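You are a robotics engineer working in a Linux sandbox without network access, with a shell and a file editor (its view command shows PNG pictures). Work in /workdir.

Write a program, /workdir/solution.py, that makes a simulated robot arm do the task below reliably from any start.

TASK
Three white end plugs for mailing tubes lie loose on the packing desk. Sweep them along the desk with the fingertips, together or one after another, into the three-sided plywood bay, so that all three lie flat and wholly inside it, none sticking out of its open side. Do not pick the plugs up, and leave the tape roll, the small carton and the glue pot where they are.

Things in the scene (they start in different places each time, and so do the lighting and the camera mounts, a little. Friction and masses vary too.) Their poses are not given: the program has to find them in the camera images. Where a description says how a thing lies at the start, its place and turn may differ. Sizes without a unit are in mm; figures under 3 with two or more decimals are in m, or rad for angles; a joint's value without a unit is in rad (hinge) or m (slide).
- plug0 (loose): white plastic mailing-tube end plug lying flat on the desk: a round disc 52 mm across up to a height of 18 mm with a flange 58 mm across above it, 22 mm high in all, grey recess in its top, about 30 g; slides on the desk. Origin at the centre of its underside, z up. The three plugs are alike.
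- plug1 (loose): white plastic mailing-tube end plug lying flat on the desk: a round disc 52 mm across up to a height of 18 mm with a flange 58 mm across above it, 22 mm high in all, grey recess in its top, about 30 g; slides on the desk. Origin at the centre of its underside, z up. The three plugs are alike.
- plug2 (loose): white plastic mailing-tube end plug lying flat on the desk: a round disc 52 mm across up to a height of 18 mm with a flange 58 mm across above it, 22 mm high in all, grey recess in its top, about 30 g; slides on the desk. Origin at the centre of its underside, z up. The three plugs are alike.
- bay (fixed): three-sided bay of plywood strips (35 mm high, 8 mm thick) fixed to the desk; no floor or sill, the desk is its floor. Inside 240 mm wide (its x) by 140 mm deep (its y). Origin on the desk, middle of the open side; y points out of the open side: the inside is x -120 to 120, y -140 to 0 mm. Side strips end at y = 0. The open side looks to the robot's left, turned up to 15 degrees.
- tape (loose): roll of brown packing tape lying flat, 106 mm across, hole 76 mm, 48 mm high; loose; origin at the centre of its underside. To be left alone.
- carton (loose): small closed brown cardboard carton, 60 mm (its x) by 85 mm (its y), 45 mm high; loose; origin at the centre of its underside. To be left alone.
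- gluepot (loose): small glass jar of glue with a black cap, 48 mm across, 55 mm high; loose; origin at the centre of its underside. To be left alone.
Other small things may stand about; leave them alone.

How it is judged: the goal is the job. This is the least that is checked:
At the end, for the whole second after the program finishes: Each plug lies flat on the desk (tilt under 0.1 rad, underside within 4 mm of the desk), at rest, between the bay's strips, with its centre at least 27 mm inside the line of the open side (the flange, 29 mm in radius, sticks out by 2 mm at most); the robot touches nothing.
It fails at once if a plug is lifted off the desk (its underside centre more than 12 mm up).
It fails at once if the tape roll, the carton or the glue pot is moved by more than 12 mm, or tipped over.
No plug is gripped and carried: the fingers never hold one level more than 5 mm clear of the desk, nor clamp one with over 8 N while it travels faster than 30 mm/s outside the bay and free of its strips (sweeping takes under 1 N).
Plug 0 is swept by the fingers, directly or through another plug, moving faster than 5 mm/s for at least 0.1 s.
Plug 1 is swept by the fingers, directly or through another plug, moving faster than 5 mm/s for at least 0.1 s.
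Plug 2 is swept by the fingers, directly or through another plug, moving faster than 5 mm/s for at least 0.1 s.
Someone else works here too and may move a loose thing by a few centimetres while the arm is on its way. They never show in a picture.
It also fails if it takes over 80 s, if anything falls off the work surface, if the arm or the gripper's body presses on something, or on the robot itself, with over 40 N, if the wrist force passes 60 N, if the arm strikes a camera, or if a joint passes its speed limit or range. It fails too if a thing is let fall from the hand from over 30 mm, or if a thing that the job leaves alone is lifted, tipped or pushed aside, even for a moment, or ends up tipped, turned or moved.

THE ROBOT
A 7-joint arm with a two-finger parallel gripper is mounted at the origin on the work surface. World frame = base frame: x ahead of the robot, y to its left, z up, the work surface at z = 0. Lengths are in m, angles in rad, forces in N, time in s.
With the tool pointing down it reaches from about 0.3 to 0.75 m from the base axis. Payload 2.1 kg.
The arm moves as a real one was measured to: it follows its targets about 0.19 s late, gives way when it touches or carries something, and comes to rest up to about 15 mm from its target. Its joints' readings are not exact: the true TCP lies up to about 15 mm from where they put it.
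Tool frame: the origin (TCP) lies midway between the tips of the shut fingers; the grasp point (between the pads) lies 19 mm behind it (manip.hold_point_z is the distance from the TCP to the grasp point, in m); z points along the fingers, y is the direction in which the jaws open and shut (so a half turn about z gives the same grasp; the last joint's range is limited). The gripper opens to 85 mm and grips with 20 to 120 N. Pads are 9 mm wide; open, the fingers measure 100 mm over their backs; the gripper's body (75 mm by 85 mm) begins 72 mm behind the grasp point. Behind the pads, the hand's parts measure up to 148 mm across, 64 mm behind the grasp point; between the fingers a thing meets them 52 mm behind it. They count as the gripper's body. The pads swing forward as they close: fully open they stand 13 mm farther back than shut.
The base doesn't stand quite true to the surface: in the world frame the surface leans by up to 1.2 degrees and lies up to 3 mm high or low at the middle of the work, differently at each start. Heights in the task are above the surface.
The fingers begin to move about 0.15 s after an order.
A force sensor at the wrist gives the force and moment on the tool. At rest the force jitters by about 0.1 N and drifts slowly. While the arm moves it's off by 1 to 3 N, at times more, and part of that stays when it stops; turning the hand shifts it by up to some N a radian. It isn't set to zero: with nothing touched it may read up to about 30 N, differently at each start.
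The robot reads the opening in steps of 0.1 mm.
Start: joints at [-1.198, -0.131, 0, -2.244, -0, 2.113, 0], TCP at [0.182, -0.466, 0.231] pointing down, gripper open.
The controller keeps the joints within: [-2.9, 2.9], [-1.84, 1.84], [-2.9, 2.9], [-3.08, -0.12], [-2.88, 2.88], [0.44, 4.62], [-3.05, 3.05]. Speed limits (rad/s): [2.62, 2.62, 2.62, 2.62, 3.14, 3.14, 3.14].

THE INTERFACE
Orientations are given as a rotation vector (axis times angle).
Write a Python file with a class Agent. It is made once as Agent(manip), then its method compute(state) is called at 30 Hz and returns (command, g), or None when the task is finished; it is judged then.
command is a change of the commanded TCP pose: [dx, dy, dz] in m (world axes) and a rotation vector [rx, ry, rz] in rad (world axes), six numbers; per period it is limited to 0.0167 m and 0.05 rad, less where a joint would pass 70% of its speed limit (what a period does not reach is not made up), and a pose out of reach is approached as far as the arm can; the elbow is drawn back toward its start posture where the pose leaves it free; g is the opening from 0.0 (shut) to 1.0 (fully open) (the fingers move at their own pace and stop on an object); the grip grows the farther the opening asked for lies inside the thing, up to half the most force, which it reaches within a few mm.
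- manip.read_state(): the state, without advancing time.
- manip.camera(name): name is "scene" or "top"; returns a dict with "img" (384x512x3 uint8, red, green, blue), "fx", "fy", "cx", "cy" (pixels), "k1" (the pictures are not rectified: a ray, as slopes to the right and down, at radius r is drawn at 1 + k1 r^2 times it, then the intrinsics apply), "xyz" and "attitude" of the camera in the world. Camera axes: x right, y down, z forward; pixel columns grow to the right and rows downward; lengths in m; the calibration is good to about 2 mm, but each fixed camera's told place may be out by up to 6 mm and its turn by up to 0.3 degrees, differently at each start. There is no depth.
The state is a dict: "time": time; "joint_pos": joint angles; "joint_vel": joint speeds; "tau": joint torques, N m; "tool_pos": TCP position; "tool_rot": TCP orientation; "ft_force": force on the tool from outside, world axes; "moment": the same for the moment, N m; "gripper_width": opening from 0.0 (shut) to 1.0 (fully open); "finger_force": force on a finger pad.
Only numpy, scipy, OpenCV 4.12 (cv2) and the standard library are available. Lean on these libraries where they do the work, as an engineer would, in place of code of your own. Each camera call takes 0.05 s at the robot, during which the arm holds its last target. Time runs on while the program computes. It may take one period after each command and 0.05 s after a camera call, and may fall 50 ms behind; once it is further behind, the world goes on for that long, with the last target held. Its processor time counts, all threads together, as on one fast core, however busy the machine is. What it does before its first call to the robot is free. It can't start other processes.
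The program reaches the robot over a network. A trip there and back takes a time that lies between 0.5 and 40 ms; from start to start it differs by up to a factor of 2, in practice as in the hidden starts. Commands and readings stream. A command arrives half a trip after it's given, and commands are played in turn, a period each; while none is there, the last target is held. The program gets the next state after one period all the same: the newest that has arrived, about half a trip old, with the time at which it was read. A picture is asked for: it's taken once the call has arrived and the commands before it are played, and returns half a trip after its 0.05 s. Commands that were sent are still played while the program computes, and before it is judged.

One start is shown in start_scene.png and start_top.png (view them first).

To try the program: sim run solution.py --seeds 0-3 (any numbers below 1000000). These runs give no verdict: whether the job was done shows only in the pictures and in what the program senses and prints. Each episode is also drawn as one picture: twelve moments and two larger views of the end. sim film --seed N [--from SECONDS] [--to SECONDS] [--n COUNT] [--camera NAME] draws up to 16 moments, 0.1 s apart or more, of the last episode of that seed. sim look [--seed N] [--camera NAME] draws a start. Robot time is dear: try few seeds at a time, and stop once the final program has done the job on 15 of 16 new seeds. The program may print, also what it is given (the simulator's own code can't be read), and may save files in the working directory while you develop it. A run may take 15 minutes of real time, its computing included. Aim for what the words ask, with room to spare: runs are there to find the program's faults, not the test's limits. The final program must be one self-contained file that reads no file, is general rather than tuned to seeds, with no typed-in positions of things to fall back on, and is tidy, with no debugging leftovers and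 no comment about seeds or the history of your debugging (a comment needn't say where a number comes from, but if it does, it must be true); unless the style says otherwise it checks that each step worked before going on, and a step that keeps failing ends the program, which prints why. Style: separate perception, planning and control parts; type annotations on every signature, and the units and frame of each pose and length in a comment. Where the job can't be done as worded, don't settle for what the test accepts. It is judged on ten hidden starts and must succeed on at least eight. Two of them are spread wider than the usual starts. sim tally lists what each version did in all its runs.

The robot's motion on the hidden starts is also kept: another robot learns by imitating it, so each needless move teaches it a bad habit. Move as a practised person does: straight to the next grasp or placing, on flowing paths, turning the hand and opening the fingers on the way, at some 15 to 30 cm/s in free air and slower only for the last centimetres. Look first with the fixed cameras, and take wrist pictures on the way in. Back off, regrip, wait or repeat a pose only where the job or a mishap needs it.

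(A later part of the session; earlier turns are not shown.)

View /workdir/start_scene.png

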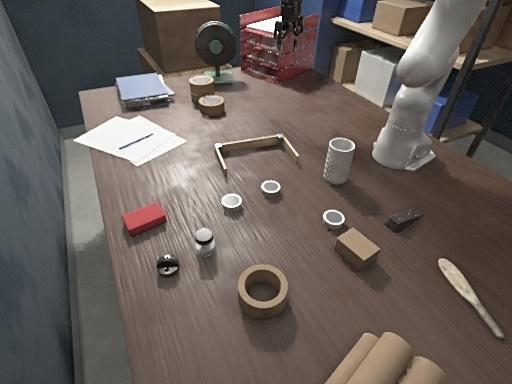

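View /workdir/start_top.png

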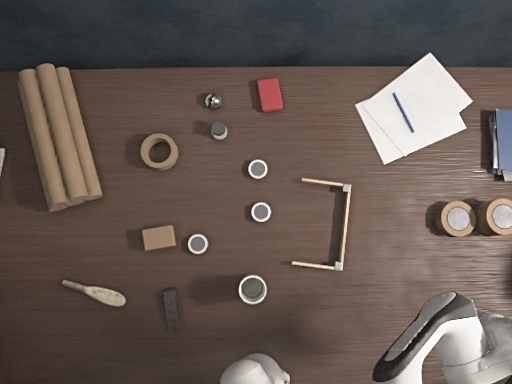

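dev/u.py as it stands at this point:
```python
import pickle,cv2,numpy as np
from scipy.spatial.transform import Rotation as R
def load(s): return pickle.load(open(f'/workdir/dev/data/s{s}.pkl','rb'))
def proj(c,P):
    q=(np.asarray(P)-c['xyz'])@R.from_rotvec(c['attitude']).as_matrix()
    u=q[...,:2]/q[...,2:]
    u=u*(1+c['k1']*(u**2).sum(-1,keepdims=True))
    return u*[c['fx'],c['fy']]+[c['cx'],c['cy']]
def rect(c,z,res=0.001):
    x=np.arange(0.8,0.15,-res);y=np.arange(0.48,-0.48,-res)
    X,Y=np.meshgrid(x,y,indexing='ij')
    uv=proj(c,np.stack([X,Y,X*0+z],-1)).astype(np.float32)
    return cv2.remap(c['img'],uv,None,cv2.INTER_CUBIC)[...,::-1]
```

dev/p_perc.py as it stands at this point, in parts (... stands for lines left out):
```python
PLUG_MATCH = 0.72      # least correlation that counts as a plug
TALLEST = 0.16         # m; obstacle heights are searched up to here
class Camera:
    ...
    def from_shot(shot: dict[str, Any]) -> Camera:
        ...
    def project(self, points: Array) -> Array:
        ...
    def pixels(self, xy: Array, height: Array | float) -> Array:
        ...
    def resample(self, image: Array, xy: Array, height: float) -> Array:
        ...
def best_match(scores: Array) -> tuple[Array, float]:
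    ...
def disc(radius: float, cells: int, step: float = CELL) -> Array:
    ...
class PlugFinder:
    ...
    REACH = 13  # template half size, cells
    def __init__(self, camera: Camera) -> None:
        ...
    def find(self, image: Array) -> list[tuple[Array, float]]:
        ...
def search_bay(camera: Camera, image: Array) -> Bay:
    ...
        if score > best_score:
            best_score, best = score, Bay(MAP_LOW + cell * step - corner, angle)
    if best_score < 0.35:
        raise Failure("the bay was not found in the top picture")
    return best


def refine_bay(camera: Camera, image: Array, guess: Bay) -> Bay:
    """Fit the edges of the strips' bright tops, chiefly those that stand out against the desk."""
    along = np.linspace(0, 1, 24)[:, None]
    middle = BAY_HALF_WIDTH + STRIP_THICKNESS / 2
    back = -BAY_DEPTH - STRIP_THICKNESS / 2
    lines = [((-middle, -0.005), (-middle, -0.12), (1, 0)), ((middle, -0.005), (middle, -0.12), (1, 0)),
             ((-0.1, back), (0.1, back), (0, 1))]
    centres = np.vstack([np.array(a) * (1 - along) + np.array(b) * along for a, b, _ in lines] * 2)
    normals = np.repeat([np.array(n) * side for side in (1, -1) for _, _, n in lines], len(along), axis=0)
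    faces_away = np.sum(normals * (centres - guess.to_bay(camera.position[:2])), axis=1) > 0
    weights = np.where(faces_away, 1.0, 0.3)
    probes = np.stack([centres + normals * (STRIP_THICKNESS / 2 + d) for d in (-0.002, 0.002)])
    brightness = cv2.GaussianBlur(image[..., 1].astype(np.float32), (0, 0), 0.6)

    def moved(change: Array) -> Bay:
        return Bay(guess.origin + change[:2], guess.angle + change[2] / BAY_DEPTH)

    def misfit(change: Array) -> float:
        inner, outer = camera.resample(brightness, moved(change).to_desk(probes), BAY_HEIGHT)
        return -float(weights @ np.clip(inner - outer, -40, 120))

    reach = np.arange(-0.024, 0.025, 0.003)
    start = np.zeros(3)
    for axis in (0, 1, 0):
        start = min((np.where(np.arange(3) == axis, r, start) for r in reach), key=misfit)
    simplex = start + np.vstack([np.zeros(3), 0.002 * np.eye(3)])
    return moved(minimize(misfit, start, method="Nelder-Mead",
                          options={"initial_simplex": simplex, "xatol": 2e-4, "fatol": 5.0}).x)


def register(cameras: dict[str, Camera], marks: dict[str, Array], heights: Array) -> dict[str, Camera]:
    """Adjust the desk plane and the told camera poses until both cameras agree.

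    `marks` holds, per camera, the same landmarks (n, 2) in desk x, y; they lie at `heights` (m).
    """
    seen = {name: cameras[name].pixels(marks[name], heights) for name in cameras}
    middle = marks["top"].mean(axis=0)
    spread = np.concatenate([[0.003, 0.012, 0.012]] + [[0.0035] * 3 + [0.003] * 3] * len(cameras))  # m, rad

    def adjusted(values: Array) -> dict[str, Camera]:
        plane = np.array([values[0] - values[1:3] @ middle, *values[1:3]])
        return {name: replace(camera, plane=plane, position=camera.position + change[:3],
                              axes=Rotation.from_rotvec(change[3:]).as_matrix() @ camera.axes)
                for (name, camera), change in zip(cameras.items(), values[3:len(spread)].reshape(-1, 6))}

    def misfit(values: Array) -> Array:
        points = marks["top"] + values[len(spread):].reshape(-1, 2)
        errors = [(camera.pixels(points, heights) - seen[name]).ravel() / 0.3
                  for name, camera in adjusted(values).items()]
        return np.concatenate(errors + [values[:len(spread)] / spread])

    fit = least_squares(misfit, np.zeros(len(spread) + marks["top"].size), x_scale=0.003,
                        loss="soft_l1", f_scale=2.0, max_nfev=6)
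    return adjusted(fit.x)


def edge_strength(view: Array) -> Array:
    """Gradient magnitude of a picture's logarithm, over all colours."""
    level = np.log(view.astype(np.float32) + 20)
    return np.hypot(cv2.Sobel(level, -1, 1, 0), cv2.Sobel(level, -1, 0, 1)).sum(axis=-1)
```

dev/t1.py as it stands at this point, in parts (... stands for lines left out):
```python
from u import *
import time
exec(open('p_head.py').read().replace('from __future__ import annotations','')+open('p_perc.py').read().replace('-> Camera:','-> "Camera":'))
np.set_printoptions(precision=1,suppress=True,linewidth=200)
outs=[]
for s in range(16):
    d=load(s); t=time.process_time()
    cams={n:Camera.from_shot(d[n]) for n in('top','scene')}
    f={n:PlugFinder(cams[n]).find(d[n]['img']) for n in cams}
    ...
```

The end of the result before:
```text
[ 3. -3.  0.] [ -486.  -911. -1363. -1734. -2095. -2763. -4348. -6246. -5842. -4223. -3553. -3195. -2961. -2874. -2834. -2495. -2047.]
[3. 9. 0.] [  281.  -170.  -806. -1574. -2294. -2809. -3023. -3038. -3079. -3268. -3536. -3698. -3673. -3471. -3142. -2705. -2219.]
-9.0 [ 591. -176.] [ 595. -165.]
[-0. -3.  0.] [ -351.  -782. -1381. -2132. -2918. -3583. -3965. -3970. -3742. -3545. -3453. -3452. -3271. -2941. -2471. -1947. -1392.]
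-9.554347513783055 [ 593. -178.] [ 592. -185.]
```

```bash
cd /workdir/dev; python3 - <<'E'
s=open('p_perc.py').read()
a=s.index('def refine_bay');b=s.index('def register')
s=s[:a]+'''def refine_bay(camera: Camera, image: Array, guess: Bay) -> Bay:
    """Fit the bay to its strips' bright tops, each looked for in a profile across it."""
    side, back = BAY_HALF_WIDTH + STRIP_THICKNESS / 2, -BAY_DEPTH - STRIP_THICKNESS / 2
    pieces = [(np.array([x, y]), np.array([1.0, 0.0])) for x in (-side, side) for y in (-0.04, -0.09)]
    pieces += [(np.array([x, back]), np.array([0.0, 1.0])) for x in (-0.06, 0.0, 0.06)]
    step, reach = 0.001, 34  # across a strip: m, samples to each side
    samples = grid(np.array([-reach, -25]) * step, (2 * reach + 1, 51), step)
    brightness = image[..., 1].astype(np.float32)
    rows, offsets = [], []
    for centre, normal in pieces:
        if normal @ (centre - guess.to_bay(camera.position[:2])) < 0:
            normal = -normal  # now away from the camera: that edge always borders the desk
        points = centre + samples[..., :1] * normal + samples[..., 1:] * normal[::-1]
        profile = camera.resample(brightness, guess.to_desk(points), BAY_HEIGHT).mean(axis=1)
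        kernel = np.array([-0.3] * 4 + [0.3] * 4 + [1.0] * 4 + [-1.0] * 4)  # over twice the thickness
        cell, _ = best_match(np.correlate(profile, kernel)[:, None])
        offsets.append((cell[0] + (len(kernel) - 1) / 2 - reach) * step)
        rows.append([*normal, centre[0] * normal[1] - centre[1] * normal[0]])
    change = least_squares(lambda c: np.array(rows) @ c - offsets, np.zeros(3), loss="soft_l1", f_scale=0.001).x
    return Bay(guess.to_desk(change[:2]), guess.angle + change[2])


'''+s[b:]
a=s.index('    fit = least_squares(misfit');b=s.index('def edge_strength')
s=s[:a]+'''    start = np.zeros(len(spread) + marks["top"].size)
    return adjusted(least_squares(misfit, start, method="lm", xtol=1e-3, ftol=1e-3).x)


'''+s[b:]
s+='''

def height_of(cameras: dict[str, Camera], images: dict[str, Array], outline: Array) -> float:
    """Height (m) at which a thing's edges coincide in both cameras.

    `outline` (n, 2) is the thing as the top camera draws it on the desk, desk x, y, m.
    """
    low = outline.min(axis=0) - 2 * CELL
    points = grid(low, tuple(np.ceil((outline.max(axis=0) - low) / CELL).astype(int) + 3))
    from_above = edge_strength(cameras["top"].resample(images["top"], points, 0.0))
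    heights = np.arange(0.0, TALLEST, 0.004)
    scores = [cv2.matchTemplate(
        edge_strength(cameras["scene"].resample(images["scene"], raised(cameras["top"], points, height), height)),
        from_above, cv2.TM_CCOEFF_NORMED)[0] for height in heights]
    return float(best_match(np.array(scores))[0][0] * heights[1])


def raised(top: Camera, xy: Array, height: float) -> Array:
    """Where a point at `height` really is, if the top camera draws it at xy on the desk (m)."""
    return xy + (top.position[:2] - xy) * height / top.position[2]


def foreign_cells(view: Array) -> Array:
    """Mask of what is not desk in a map-sized view, judged by hue so that shadows do not count."""
    level = np.log(cv2.GaussianBlur(view.astype(np.float32), (0, 0), 1.0) + 8)
    warmth, yellowness = level[..., 0] - level[..., 2], level[..., 1] - level[..., 2]
    light = level[..., 1] - cv2.resize(cv2.medianBlur(cv2.resize(
        (level[..., 1] * 40).astype(np.uint8), None, fx=0.25, fy=0.25), 21), view.shape[1::-1]) / 40
    desk_warmth, desk_yellowness = np.median(warmth[::4, ::4]), np.median(yellowness[::4, ::4])
    grey = warmth < 0.45 * desk_warmth
    tan = (yellowness > desk_yellowness + 0.07) & (light > 0)
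    coloured = np.abs(warmth - yellowness - (desk_warmth - desk_yellowness)) > 0.3
    return cv2.morphologyEx((grey | tan | coloured).astype(np.uint8), cv2.MORPH_OPEN, np.ones((3, 3), np.uint8))


def find_obstacles(cameras: dict[str, Camera], images: dict[str, Array], bay: Bay, plugs: Array) -> list[Obstacle]:
    """Everything on the desk but the bay and the plugs, with its height."""
    top = cameras["top"]
    mask = foreign_cells(top.resample(images["top"], MAP_POINTS, 0.0))
    inside = bay.to_bay(raised(top, MAP_POINTS, BAY_HEIGHT / 2))
    mask[(np.abs(inside[..., 0]) < BAY_HALF_WIDTH + 0.02) & (inside[..., 1] < 0.012)
         & (inside[..., 1] > -BAY_DEPTH - 0.02)] = 0
    for plug in raised(top, plugs, -PLUG_HEIGHT):
        row, column = np.round((plug - MAP_LOW) / CELL).astype(int)
        cv2.circle(mask, (column, row), round((PLUG_RADIUS + 0.007) / CELL), 0, -1)
    obstacles = []
    for contour in cv2.findContours(mask, cv2.RETR_EXTERNAL, cv2.CHAIN_APPROX_SIMPLE)[0]:
        hull = cv2.convexHull(contour)
        if cv2.contourArea(hull) * CELL ** 2 < 0.018 ** 2:
            continue
        drawn = MAP_LOW + hull[:, 0, ::-1] * CELL
        height = height_of(cameras, images, drawn)
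        outline = raised(top, drawn, height)
        corner = outline.min(axis=0) - 2 * CELL
        points = grid(corner, tuple(np.ceil((outline.max(axis=0) - corner) / CELL).astype(int) + 3))
        looks = {name: camera.resample(images[name], points, height) for name, camera in cameras.items()}
        obstacles.append(Obstacle(outline, height, looks, corner))
    return obstacles
'''
open('p_perc.py','w').write(s)
E
cat > t1.py <<'E'
from u import *
import time
exec(open('p_head.py').read().replace('from __future__ import annotations','')+open('p_perc.py').read().replace('-> Camera:','-> "Camera":'))
np.set_printoptions(precision=1,suppress=True,linewidth=200)
outs=[]
for s in range(16):
    d=load(s); t=time.process_time()
    cams={n:Camera.from_shot(d[n]) for n in('top','scene')}
    f={n:PlugFinder(cams[n]).find(d[n]['img']) for n in cams}
    t1=time.process_time()
    b0=refine_bay(cams['top'],d['top']['img'],search_bay(cams['top'],d['top']['img'])); t2=time.process_time()
    b={n:refine_bay(cams[n],d[n]['img'],b0) for n in cams};t3=time.process_time()
    C=np.array([[-.124,-.144],[.124,-.144]])
    P=np.array([p for p,_ in f['top'][:3]]);Q=np.array([min((q for q,_ in f['scene']),key=lambda q:np.linalg.norm(q-p)) for p in P])
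    ok=np.linalg.norm(P-Q,axis=1)<.04
    marks={'top':np.vstack([P[ok],b['top'].to_desk(C)]),'scene':np.vstack([Q[ok],b['scene'].to_desk(C)])}
    c2=register(cams,marks,np.array([.022]*ok.sum()+[.035]*2));t4=time.process_time()
    f2={n:PlugFinder(c2[n]).find(d[n]['img']) for n in cams}
    b2={n:refine_bay(c2[n],d[n]['img'],b0) for n in cams}
    P2=np.array([p for p,_ in f2['top'][:3]]);Q2=np.array([min((q for q,_ in f2['scene']),key=lambda q:np.linalg.norm(q-p)) for p in P2])
    t5=time.process_time();obs=find_obstacles(c2,{n:d[n]['img'] for n in cams},b2['top'],P2);t6=time.process_time()
    print(s,np.degrees(c2['top'].plane[1:]),np.diff([t,t1,t2,t3,t4,t5,t6])*1e3,(Q2-P2).ravel()*1e3,(b2['scene'].to_desk(C)-b2['top'].to_desk(C)).ravel()*1e3)
    v=c2['top'].resample(d['top']['img'],MAP_POINTS,.04)[...,::-1].copy()
    for o in obs:
        pts=((o.outline-MAP_LOW)/CELL)[:,::-1].round().astype(np.int32); cv2.polylines(v,[pts],True,(0,255,0)); cv2.putText(v,'%.0f'%(o.height*1e3),tuple(pts.mean(0).astype(int)),0,.5,(0,255,255),1)
    outs.append(v)
cv2.imwrite('a.png',np.vstack([np.hstack(outs[i*4:i*4+4]) for i in range(4)]))
E
OMP_NUM_THREADS=1 python3 t1.py
```

View /workdir/dev/a.png

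```text
0 [-0.1  0.8] [ 19.2  27.3   5.6   5.8  25.1 149.3] [-0.3 -0.3  0.1  0.1 -0.4 -0.2] [-0.2  0.5 -0.3 -0.1]
1 [-0.6  0.2] [ 16.5  26.6   5.4   5.4  24.4 193.9] [-0.1  0.6 -0.2 -0.5  0.6 -0.4] [ 0.1 -0.6 -0.2  1.1]
2 [-0.1  1.1] [ 17.   28.6   6.5   6.2  23.5 158. ] [ 0.6 -0.  -0.6 -0.4  0.3 -0.3] [-0.4  1.  -0.4  0.9]
3 [0.4 0.3] [ 17.7  28.1   6.8   5.1  25.2 173.3] [-0.3 -1.2  0.8  0.6 -0.3  0.2] [1.1 0.7 1.1 0.4]
4 [-0.5 -0.2] [ 17.4  29.2   6.4   5.1  25.2 166.7] [-0.4 -0.  -0.   0.9 -0.9 -0.4] [-0.7 -1.3 -0.2  1. ]
5 [-0.2  0.7] [ 19.   27.9   6.1   4.7  24.9 176.6] [-0.  -0.  -0.2 -0.1 -0.4  0.1] [ 0.4 -0.4  0.5  0.6]
6 [ 0.2 -0.1] [ 18.5  28.3   6.7   5.2  25.9 175.7] [-0.8 -0.3  1.6  1.6  0.5 -0.7] [-0.4  1.9 -0.5 -2.7]
7 [0.2 0.6] [ 20.4  29.9   6.9   5.2  28.1 178.6] [-0.1  0.1  0.2  0.2  0.2 -0.8] [0.2 0.9 0.1 0.1]
8 [-0.1 -0.2] [ 20.7  29.5   5.5   5.   28.4 167.1] [-0.2 -0.   0.2 -0.1 -0.   0.3] [-0.1 -0.4 -0.1  0. ]
9 [-0.5 -0. ] [ 20.2  31.4   9.6   6.8  27.8 155.7] [-0.5 -0.5 -0.4 -0.1  0.5  0.2] [-0.2 -2.  -0.7  1.8]
10 [-0.3  0.4] [ 17.2  30.1   6.6   5.1  27.2 180.3] [-0.3 -0.2 -0.7 -0.2  0.2  0.2] [-0.1 -0.  -0.   0.5]
11 [ 0.6 -0.4] [ 17.4  26.3   5.7   5.5  24.1 139.8] [-74.9 238.    0.   -0.    0.5  -0. ] [ 1.6  1.3  0.8 -1.8]
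12 [ 0.4 -0.5] [ 18.3  28.4   6.6   4.6  25.6 183.8] [ 0.7  0.4 -0.2 -0.  -0.1 -0.2] [ 0.4  0.4  0.2 -1. ]
13 [-0.3  0.4] [ 19.5  28.5   6.5   6.2  26.5 171. ] [ 0.  -0.4  0.   0.  -0.2 -0.1] [-0.4 -0.4 -0.3  0.6]
14 [0.1 0. ] [ 20.7  32.4   7.    5.4  28.1 186.7] [  0.4   0.2   0.4  -0.2 -61.9 122.4] [0.2 1.  0.3 0.3]
15 [-0.2  1.1] [ 20.7  31.9   7.1   5.   25.3 156.4] [ 0.  -0.   0.3 -0.7  0.1  0. ] [-0.4  1.1 -0.5  0.6]
```

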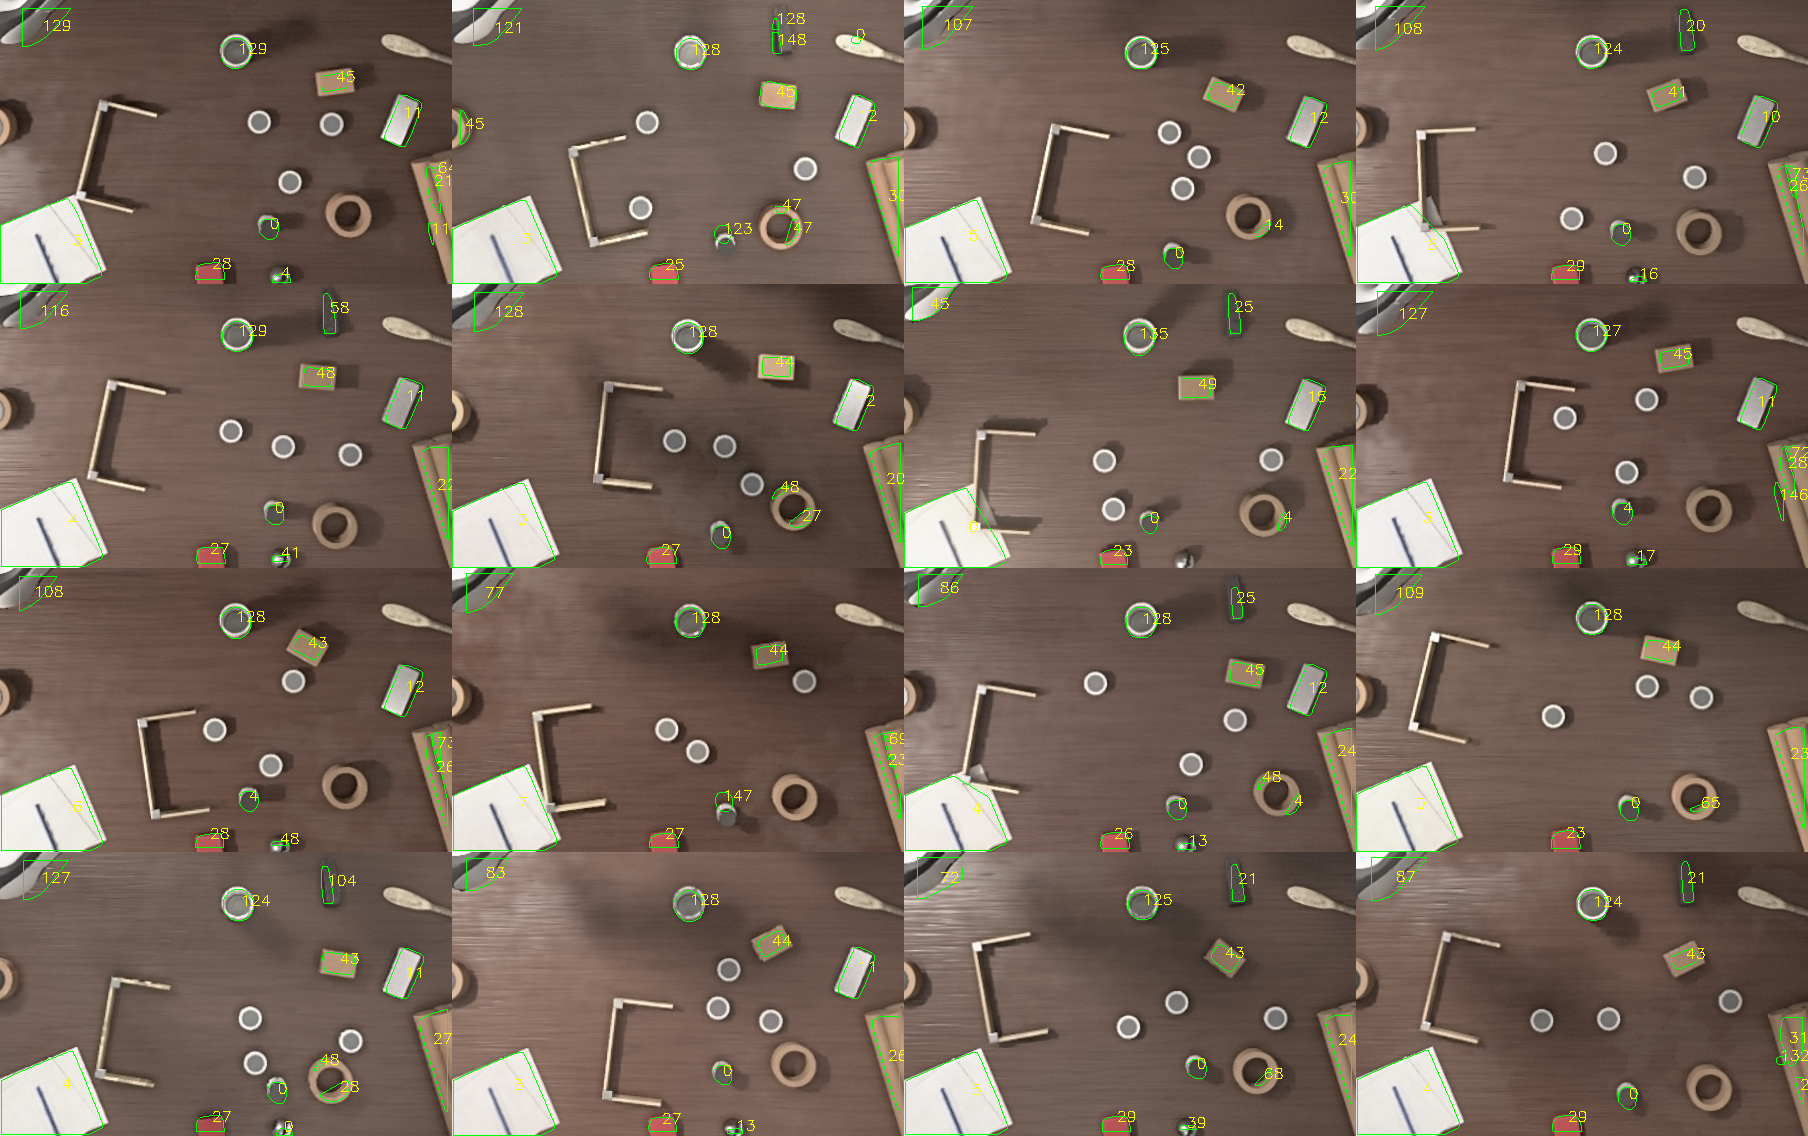

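```bash
cd /workdir/dev; cat > kin.py <<'E'
from u import *
DH=[(0,.333,0),(0,0,-np.pi/2),(0,.316,np.pi/2),(.0825,0,np.pi/2),(-.0825,.384,-np.pi/2),(0,0,np.pi/2),(.088,0,np.pi/2)]
def frames(q):
    T=np.eye(4);out=[]
    for (a,d,al),t in zip(DH,q):
        ca,sa,c,s=np.cos(al),np.sin(al),np.cos(t),np.sin(t)
        T=T@np.array([[c,-s,0,a],[s*ca,c*ca,-sa,-sa*d],[s*sa,c*sa,ca,ca*d],[0,0,0,1]]);out.append(T)
    return np.array(out)
def jac(q,p):
    F=frames(q);z=F[:,:3,2];return np.vstack([np.cross(z,p-F[:,:3,3]).T,z.T])
E
cat > t3.py <<'E'
from kin import *
np.set_printoptions(precision=4,suppress=True,linewidth=200)
log,pics=pickle.load(open('data/e1.pkl','rb'))
for l in log[::150]:
    T=frames(l['joint_pos'])[-1]; print(T[:3,:3].T@(l['tool_pos']-T[:3,3]),R.from_matrix(T[:3,:3].T@R.from_rotvec(l['tool_rot']).as_matrix()).as_rotvec(),l['joint_pos'])
t=np.array([l['time'] for l in log]);q=np.array([l['joint_pos'] for l in log]);v=np.array([l['joint_vel'] for l in log])
E=[]
for l in log:
    J=jac(l['joint_pos'],l['tool_pos']);e=np.r_[l['cmd']-l['tool_pos'],(R.from_rotvec(l['cmdr'])*R.from_rotvec(l['tool_rot']).inv()).as_rotvec()]
    E.append(np.linalg.pinv(J)@e)
E=np.array(E)
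im=np.full((7*190,1800,3),255,np.uint8)
for j in range(7):
    X=np.c_[v[:,j],np.tanh(v[:,j]/.01),np.gradient(v[:,j],t)];c=np.linalg.lstsq(X,E[:,j],rcond=None)[0];print(j,c,np.std(E[:,j]-X@c))
    for y,col in((E[:,j]-c[0]*v[:,j]-c[2]*X[:,2],(255,0,0)),(np.clip(v[:,j]*.05,-.03,.03),(0,0,255)),(t*0,(0,0,0))):
        cv2.polylines(im,[np.c_[t*90,j*190+95-y*3000].astype(np.int32)],False,col)
cv2.imwrite('a.png',im)
E
python3 t3.py
```

View /workdir/dev/a.png

```text
[-0.     -0.      0.2984] [ 0. -0.  0.] [-1.198  -0.1292  0.     -2.244  -0.      2.1126 -0.    ]
[-0.     -0.      0.2984] [ 0. -0.  0.] [-0.4485  0.2437  0.1369 -2.3923 -0.0656  2.6194  1.303 ]
[-0.      0.      0.2984] [-0. -0.  0.] [ 0.2288  0.206   0.1832 -2.2428 -0.051   2.4364  2.0121]
[-0.     -0.      0.2984] [ 0. -0.  0.] [ 0.3301  0.346   0.0759 -2.2383 -0.058   2.5863  1.4104]
0 [ 0.1488 -0.0004  0.0152] 0.008864696287149396
1 [0.1608 0.0218 0.0221] 0.013794744553648142
2 [ 0.2195 -0.0049 -0.0004] 0.008208597593618786
3 [0.286  0.0107 0.0173] 0.010930592359962426
4 [0.1797 0.0177 0.002 ] 0.009804338139211909
5 [0.1736 0.0202 0.0166] 0.015082312715362665
6 [0.1808 0.0203 0.0122] 0.013134075669546252
```

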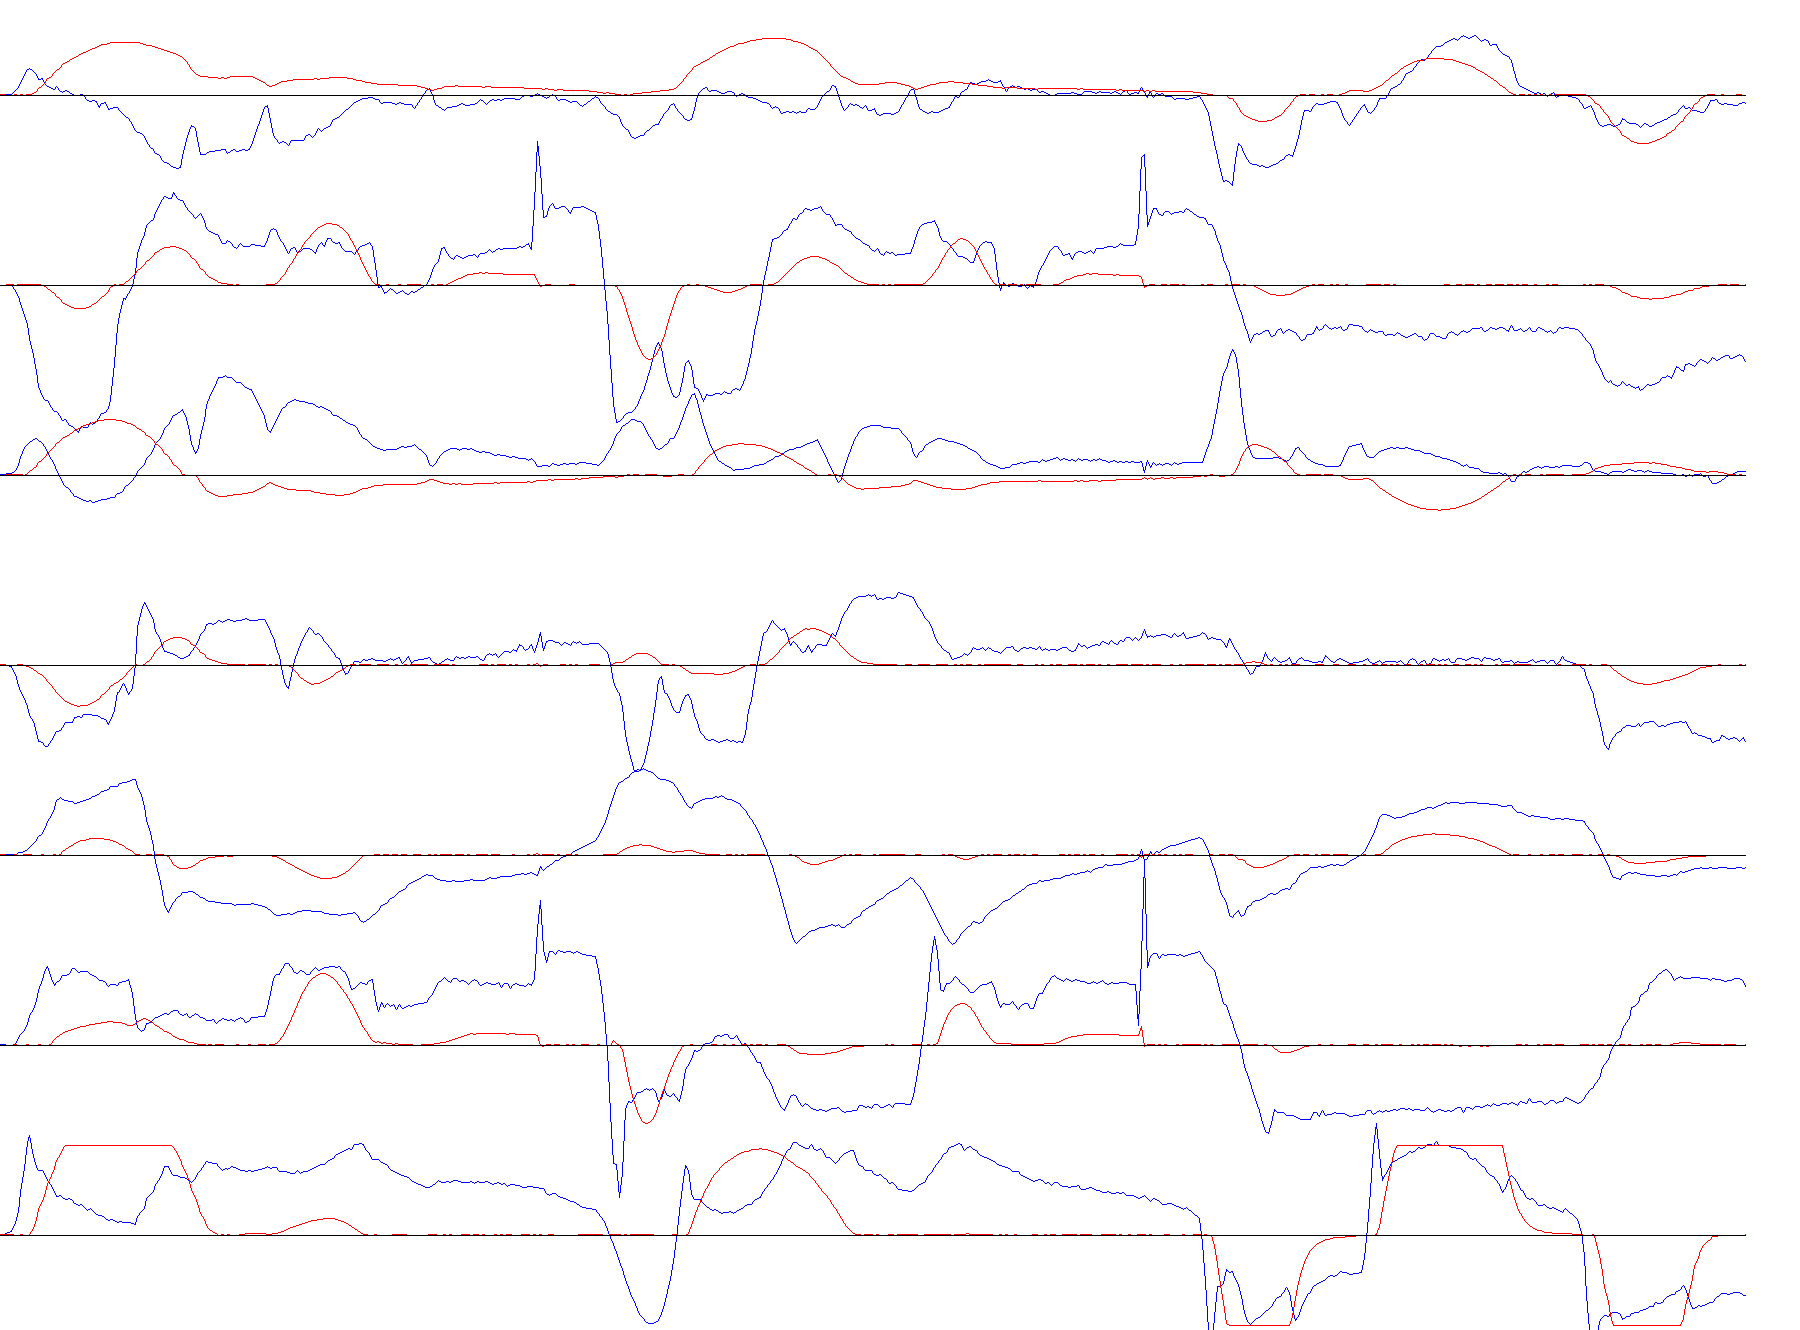

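```bash
cd /workdir/dev; cat > fit.py <<'E'
from kin import *
import sys
from scipy.optimize import least_squares
np.set_printoptions(precision=4,suppress=True,linewidth=200)
Q0=np.array([-1.198,-0.131,0,-2.244,0,2.113,0])
def tcp(q):
    T=frames(q)[-1];return T[:3,3]+.2984*T[:3,2],T[:3,:3]
def ik(q,p,Rm,k):
    for i in range(3):
        x,r=tcp(q);J=jac(q,x);Ji=np.linalg.pinv(J)
        q=q+Ji@np.r_[p-x,R.from_matrix(Rm@r.T).as_rotvec()]+((np.eye(7)-Ji@J)@(Q0-q)*k if i==0 else 0)
    return q
def cmds(log,k):
    q=log[0]['joint_pos'];o=[]
    for l in log[1:]+log[-1:]:
        q=ik(q,l['cmd'],R.from_rotvec(l['cmdr']).as_matrix(),k);o.append(q)
    return np.array(o)
def simu(P,t,qd,dt=1/200):
    lag,b,m,dl=P  # (...,7)
    ts=np.arange(t[0],t[-1]+dt,dt)
    tk=np.c_[t,t+1/30-1e-4].ravel(); qk=np.stack([np.vstack([qd[:1],qd[:-1]]),qd],1).reshape(-1,7)
    tk=np.maximum.accumulate(tk)
    U=np.stack([np.interp(ts[:,None]-dl[...,j],tk,qk[:,j]) for j in range(7)],-1)
    q=U[0].copy();v=q*0;out=[]
    for u in U:
        out.append(q.copy());w=m*v+dt*(u-q);w=np.sign(w)*np.maximum(np.abs(w)-b*dt,0);v=w/(m+lag*dt);q=q+v*dt
    out=np.array(out);i=np.clip(((t-t[0])/dt).astype(int),0,len(ts)-2);f=((t-ts[i])/dt)[:,None,None]
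    return out[i]*(1-f)+out[i+1]*f
def fit(log,k,P=None):
    t=np.array([l['time'] for l in log]);q=np.array([l['joint_pos'] for l in log]);qd=cmds(log,k)
    P=np.array([[.13]*7,[.012]*7,[.005]*7,[.03]*7]) if P is None else P
    h=np.array([.003,.0005,.0005,.003])
    for it in range(8):
        PP=np.stack([P]+[P+np.eye(4)[i][:,None]*h[i] for i in range(4)],1)
        o=simu(PP,t,qd);r=q-o[:,0]
        for j in range(7):
            A=(o[:,1:,j]-o[:,:1,j]);P[:,j]+=h*np.clip(np.linalg.solve(A.T@A+1e-6*np.eye(4),A.T@r[:,j]),-8,8)
        P=np.maximum(P,1e-4)
    return P,r
if __name__=='__main__':
  log,pics=pickle.load(open('data/e1.pkl','rb'))
  for k in (0.01,0.02,0.03,0.05):
    P,r=fit(log,k);print(k,r.std(0));print(P)
E
python3 fit.py
```

```text
0.01 [0.0924 0.0158 0.0993 0.0079 0.0735 0.011  0.0956]
[[0.322  0.1827 0.322  0.1973 0.322  0.2181 0.322 ]
 [0.0001 0.0204 0.0001 0.0152 0.044  0.0275 0.044 ]
 [0.0001 0.0034 0.0001 0.0009 0.0001 0.037  0.037 ]
 [0.1441 0.0551 0.0001 0.0779 0.0001 0.0001 0.0001]]
0.02 [0.0898 0.0135 0.0952 0.0077 0.0691 0.0096 0.0903]
[[0.2515 0.1865 0.322  0.1923 0.322  0.2134 0.322 ]
 [0.0001 0.018  0.0001 0.0153 0.0001 0.0268 0.044 ]
 [0.0178 0.0058 0.0001 0.001  0.0001 0.037  0.037 ]
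 [0.0001 0.0544 0.0001 0.081  0.0001 0.0001 0.0001]]
0.03 [0.0956 0.013  0.0988 0.0076 0.0673 0.0092 0.0887]
[[0.322  0.1979 0.322  0.1779 0.322  0.2097 0.322 ]
 [0.0001 0.0168 0.0001 0.0153 0.0001 0.0269 0.044 ]
 [0.037  0.0089 0.0001 0.0001 0.0001 0.0353 0.037 ]
 [0.0001 0.0437 0.0001 0.0953 0.0001 0.0001 0.0001]]
0.05 [0.104  0.0128 0.1047 0.0075 0.0671 0.0088 0.0483]
[[0.322  0.2079 0.322  0.1893 0.322  0.2043 0.1747]
 [0.0001 0.0158 0.0001 0.0154 0.0001 0.0272 0.0001]
 [0.037  0.0133 0.0001 0.0014 0.0001 0.0331 0.0001]
 [0.0001 0.0309 0.0001 0.0823 0.0001 0.0001 0.0659]]
```

```bash
cd /workdir/dev; cat > t4.py <<'E'
from fit import *
log,pics=pickle.load(open('data/e1.pkl','rb'))
a=cmds(log,0);b=cmds(log,.01);c=cmds(log,.05)
for i in range(0,330,8): print('%.2f'%log[i]['time'],log[i]['joint_pos'][[0,2,4,6]],a[i,2].round(3),b[i,2].round(3),c[i,2].round(3),log[i]['tau'])
E
python3 t4.py
```

```text
0.00 [-1.198  0.    -0.    -0.   ] 0.0 0.0 0.0 [  0.3208 -26.4347   0.2161  23.397    0.6881   2.4664   0.0237]
0.37 [-1.1978  0.002   0.      0.0007] 0.028 0.028 0.028 [  2.0078 -26.9545   1.8744  22.6949   1.0225   2.4937   0.4585]
0.63 [-1.1751  0.035  -0.      0.0747] 0.095 0.095 0.096 [  2.3951 -28.4159   2.0875  22.6774   1.6322   2.9945   0.4506]
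0.90 [-1.1152  0.1069  0.0131  0.2434] 0.195 0.196 0.197 [  1.5529 -26.0613   0.8025  22.5675   1.6793   2.9689   0.4404]
1.17 [-1.0328  0.1998  0.0416  0.4637] 0.315 0.316 0.318 [  1.0952 -23.6288  -0.3146  22.5037   1.6347   3.0131   0.4255]
1.43 [-0.9397  0.2968  0.0625  0.7103] 0.431 0.432 0.434 [  0.5894 -20.9044  -1.3736  22.4624   1.5844   3.0565   0.4082]
1.70 [-0.8486  0.3752  0.0638  0.9481] 0.518 0.517 0.511 [  0.0634 -20.9176  -1.9967  24.0937   0.7656   3.1041   0.3864]
1.97 [-0.7695  0.4131  0.0588  1.1296] 0.56 0.554 0.532 [ -0.2042 -22.9154  -1.6839  23.5592  -0.1909   3.0807   0.3589]
2.23 [-0.7178  0.4133  0.0387  1.2237] 0.564 0.551 0.515 [ -0.3468 -25.0472  -2.5606  23.3553  -0.1342   3.0575   0.3373]
2.50 [-0.6867  0.3816  0.0342  1.2336] 0.564 0.545 0.501 [  0.9002 -25.3415  -0.9893  23.4369  -0.1598   2.9872   0.3787]
2.77 [-0.6541  0.3473  0.0327  1.234 ] 0.564 0.54 0.491 [  0.7383 -25.6049  -1.0997  23.4145  -0.1593   2.974    0.3982]
3.14 [-0.6204  0.3148  0.0295  1.2369] 0.565 0.535 0.483 [  0.6982 -24.6739  -1.1301  21.8814  -0.1906   3.076    0.411 ]
3.41 [-0.594   0.289   0.0094  1.2516] 0.555 0.516 0.45 [  0.6502 -25.3878  -0.6705  20.0031  -0.2423   2.9645   0.4122]
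3.67 [-0.5652  0.2576 -0.0293  1.2782] 0.519 0.468 0.377 [  0.7701 -29.3845   0.2815  19.7862  -0.2918   3.0756   0.3939]
3.94 [-0.5351  0.2229 -0.0621  1.3007] 0.502 0.434 0.314 [  0.8153 -33.0704   1.0813  19.2226  -0.3236   3.1217   0.3841]
4.21 [-0.512   0.1992 -0.0656  1.3031] 0.502 0.415 0.278 [  0.7698 -32.8592   1.0255  18.9191  -0.1426   3.037    0.3796]
4.47 [-0.4935  0.1819 -0.0657  1.3031] 0.502 0.398 0.256 [  0.6922 -33.0629   0.8434  18.9721   0.1603   3.0569   0.3397]
4.84 [-0.4741  0.1629 -0.0656  1.3031] 0.495 0.377 0.237 [  0.7363 -32.6774   0.6705  18.6871   0.3887   3.0836   0.3064]
5.11 [-0.4601  0.1488 -0.0657  1.3031] 0.483 0.353 0.216 [  0.7378 -31.6453   0.6547  17.8734   0.4057   3.0453   0.3078]
5.38 [-0.4448  0.1331 -0.0656  1.3031] 0.47 0.329 0.194 [  0.7236 -32.5273   0.6527  17.8526   0.4199   3.0714   0.3067]
5.64 [-0.431   0.1188 -0.0656  1.3031] 0.456 0.305 0.172 [  0.7287 -32.946    0.6631  17.6648   0.4485   3.0721   0.3   ]
5.91 [-0.4185  0.106  -0.0656  1.3031] 0.441 0.281 0.149 [  0.7291 -33.235    0.6323  17.4759   0.4854   3.0648   0.3016]
6.17 [-0.408   0.0964 -0.0656  1.303 ] 0.44 0.265 0.133 [  0.6175 -31.6599   0.3238  16.797    0.679    3.1577   0.3016]
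6.44 [-0.3993  0.0889 -0.0656  1.3031] 0.44 0.252 0.122 [  0.5336 -31.6711   0.1593  16.7891   0.8982   3.1612   0.2811]
6.82 [-0.3918  0.0822 -0.0657  1.3031] 0.497 0.272 0.14 [  0.4677 -35.5767   0.2159  18.5471   1.3005   2.7877   0.2062]
7.08 [-0.3909  0.0811 -0.0559  1.303 ] 0.557 0.298 0.201 [  0.9132 -38.2675   0.6204  20.4658   1.3585   2.0438  -0.1879]
7.35 [-0.3857  0.0809 -0.0407  1.3031] 0.567 0.309 0.264 [  0.6758 -29.9034  -0.2438  19.2813   1.4404   1.7677  -0.3354]
7.62 [-0.3718  0.0798 -0.0343  1.3031] 0.595 0.343 0.334 [  1.874  -30.8626   1.2943  19.3314   1.4667   1.8823   0.2996]
7.88 [-0.3208  0.0917 -0.0296  1.3482] 0.648 0.402 0.42 [  2.1168 -32.3929   2.3567  19.8867   1.4335   2.3673   0.4312]
8.15 [-0.2435  0.1385 -0.0296  1.4676] 0.713 0.477 0.511 [  1.2729 -31.2763   1.5575  19.7468   1.4017   2.3979   0.4022]
8.42 [-0.1501  0.1931 -0.0295  1.615 ] 0.772 0.547 0.584 [  0.868  -30.3755   1.2408  20.8341   1.0417   2.4395   0.3907]
8.68 [-0.0502  0.2395 -0.0295  1.7645] 0.803 0.592 0.612 [  0.3621 -28.194    0.8602  21.804    0.2794   2.0662   0.3776]
8.95 [ 0.0454  0.265  -0.0328  1.8918] 0.807 0.606 0.597 [ -0.0144 -29.4208   0.8702  21.7982  -0.2762   1.9284   0.3713]
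9.22 [ 0.1204  0.2682 -0.0476  1.9811] 0.803 0.601 0.564 [ -0.3527 -31.645    0.5074  21.8419  -0.2144   1.9215   0.3672]
9.48 [ 0.1564  0.261  -0.0509  2.0119] 0.803 0.591 0.537 [ -0.2627 -32.7338   0.1052  21.9514  -0.092    1.9209   0.377 ]
9.75 [ 0.1755  0.2369 -0.051   2.0121] 0.803 0.582 0.522 [  0.8117 -32.8883   0.9822  22.0718   0.1339   1.9296   0.2587]
10.12 [ 0.2041  0.2086 -0.0509  2.0121] 0.801 0.572 0.512 [  0.438  -33.2021   0.6499  22.1127   0.4271   1.941    0.2543]
10.38 [ 0.2182  0.1943 -0.051   2.0121] 0.757 0.538 0.474 [  0.5535 -31.4844   0.4729  20.637    0.2368   2.8438   0.285 ]
10.65 [ 0.2402  0.1706 -0.0515  2.0121] 0.702 0.489 0.407 [  0.5142 -33.6968   0.7216  19.4728  -0.3093   3.0553   0.3908]
10.92 [ 0.26    0.1478 -0.0562  2.0128] 0.695 0.467 0.365 [  0.6557 -38.1014   1.2249  20.6192  -0.2888   3.1675   0.3614]
11.18 [ 0.2741  0.1342 -0.0562  2.0128] 0.695 0.452 0.341 [  0.5301 -37.0997   0.9286  20.0781   0.0303   3.0696   0.3498]
11.45 [ 0.2862  0.1225 -0.0562  2.0128] 0.695 0.438 0.327 [  0.5416 -37.2149   0.8221  20.1106   0.2966   3.0728   0.3096]
```

```bash
cd /workdir/dev; sed -i 's/@(Q0-q)\*k/@((Q0-q)*[0,0,1,0,0,0,0])*k/; s/(0.01,0.02,0.03,0.05)/(0.02,0.025,0.033,0.05)/' fit.py; python3 fit.py
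```

```text
0.02 [0.0162 0.0079 0.0227 0.0074 0.0117 0.0054 0.0604]
[[0.2401 0.188  0.3131 0.1955 0.1282 0.1891 0.3032]
 [0.0001 0.0212 0.0001 0.0145 0.0277 0.0231 0.0343]
 [0.0194 0.0277 0.0001 0.0014 0.0001 0.0242 0.037 ]
 [0.0001 0.0001 0.0001 0.0811 0.0001 0.0001 0.0001]]
0.025 [0.0113 0.0078 0.0149 0.0073 0.0074 0.0052 0.0295]
[[0.2023 0.1836 0.253  0.1946 0.219  0.1864 0.24  ]
 [0.0064 0.0211 0.0055 0.0145 0.0225 0.0227 0.0239]
 [0.0091 0.0282 0.0316 0.0014 0.034  0.0228 0.0251]
 [0.0001 0.0001 0.0001 0.0816 0.0001 0.0001 0.0001]]
0.033 [0.0162 0.0079 0.0218 0.0073 0.0069 0.005  0.0051]
[[0.0114 0.1805 0.1044 0.1939 0.0636 0.1842 0.1559]
 [0.0416 0.0211 0.0399 0.0145 0.02   0.0223 0.0135]
 [0.0014 0.0288 0.037  0.0014 0.0223 0.0217 0.0065]
 [0.1239 0.0001 0.0001 0.0819 0.0628 0.0001 0.0352]]
0.05 [0.0373 0.0081 0.0388 0.0072 0.0168 0.0049 0.0116]
[[0.019  0.1767 0.0001 0.1935 0.0176 0.1828 0.1504]
 [0.044  0.0217 0.044  0.0145 0.0152 0.0219 0.0053]
 [0.0041 0.03   0.0099 0.0013 0.013  0.0209 0.0036]
 [0.0917 0.0001 0.0745 0.0822 0.2025 0.0001 0.049 ]]
```

```bash
cd /workdir/dev; cat > t5.py <<'E'
from fit import *
log,pics=pickle.load(open('data/e1.pkl','rb'))
t=np.array([l['time'] for l in log]);q=np.array([l['joint_pos'] for l in log]);v=np.array([l['joint_vel'] for l in log])
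P,r=fit(log,.029);print(P,r.std(0));qd=cmds(log,.029)
im=np.full((7*190,1800,3),255,np.uint8)
for j in range(7):
    for y,col in ((r[:,j],(255,0,0)),(qd[:,j]-q[:,j]-.19*v[:,j],(0,160,0)),(np.clip(v[:,j]*.05,-.03,.03),(0,0,255)),(t*0,(0,0,0))):
        cv2.polylines(im,[np.c_[t*90,j*190+95-y*3000].astype(np.int32)],False,col)
cv2.imwrite('a.png',im)
E
python3 t5.py
```

View /workdir/dev/a.png

```text
[[0.1147 0.1819 0.215  0.1941 0.0392 0.185  0.1709]
 [0.0271 0.0211 0.0259 0.0145 0.0161 0.0224 0.0175]
 [0.003  0.0286 0.037  0.0014 0.004  0.0221 0.0098]
 [0.0286 0.0001 0.0001 0.0818 0.1393 0.0001 0.0153]] [0.0111 0.0078 0.0201 0.0073 0.0045 0.0051 0.0041]
```

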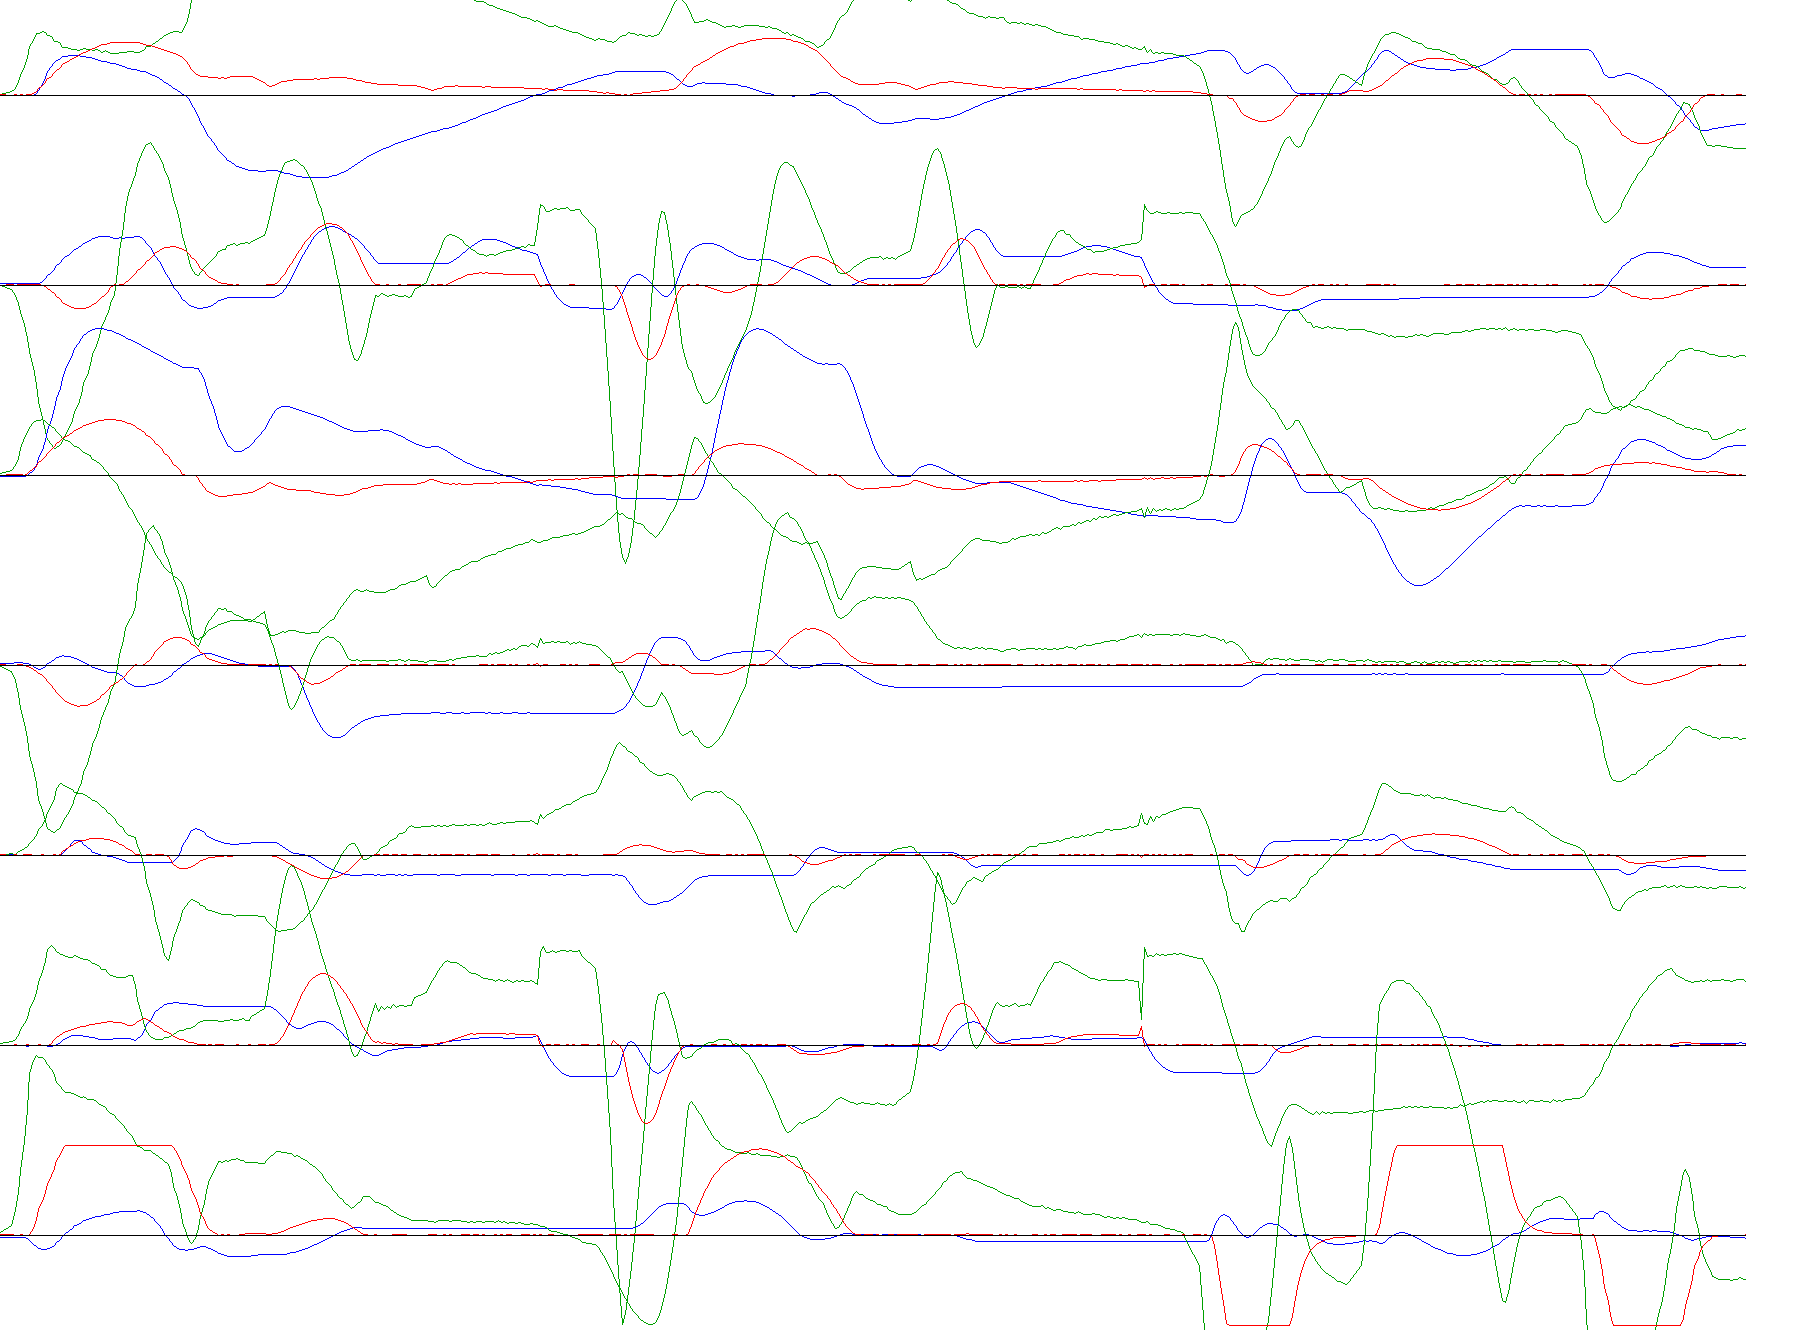

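```bash
cd /workdir/dev; cat > t6.py <<'E'
from kin import *
exec(open('p_head.py').read().replace('from __future__ import annotations','')+open('p_perc.py').read().replace('-> Camera:','-> "Camera":'))
np.set_printoptions(precision=1,suppress=True,linewidth=200)
log,pics=pickle.load(open('data/e1.pkl','rb'));o=[]
for p in pics[1:]:
    c=Camera.from_shot(p['top']);T=frames(p['st']['joint_pos'])[-1];cap=T[:3,3]-.05*T[:3,2]
    G=grid(cap[:2]-.07,(71,71),.002);v=c.resample(p['top']['img'],G,cap[2]);o.append(cv2.resize(v,None,fx=3,fy=3)[...,::-1])
    r=[(best_match(cv2.matchTemplate(v[...,1].astype(np.float32),-disc(r,19,.002),cv2.TM_CCOEFF_NORMED)),r) for r in np.arange(.028,.04,.0005)]
    (cell,s),r=max(r,key=lambda a:a[0][1]);print(cap*1e3,(cell+19)*2-70,s,r)
cv2.imwrite('a.png',np.hstack(o))
E
python3 t6.py
```

View /workdir/dev/a.png

```text
[ 475.5 -150.9  507.4] [-1.3 -0.6] 0.645846962928772 0.0335
[ 479.9 -151.6  380.5] [-1.9 -1. ] 0.6650348901748657 0.0335
[ 479.4 -149.   353. ] [-2.2 -0.8] 0.6784758567810059 0.0335
[495.1 215.6 446.4] [-3.4  4.1] 0.7260408997535706 0.0335
[498.7 219.4 354.5] [-3.5  4.5] 0.7494096159934998 0.0335
[499.5 219.  372. ] [-3.7  4.5] 0.7498283386230469 0.0335
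[499.6 219.6 371.6] [-3.9  4.4] 0.75571209192276 0.0335
[507.5 122.7 372.8] [-2.9  2.8] 0.661688506603241 0.033
```

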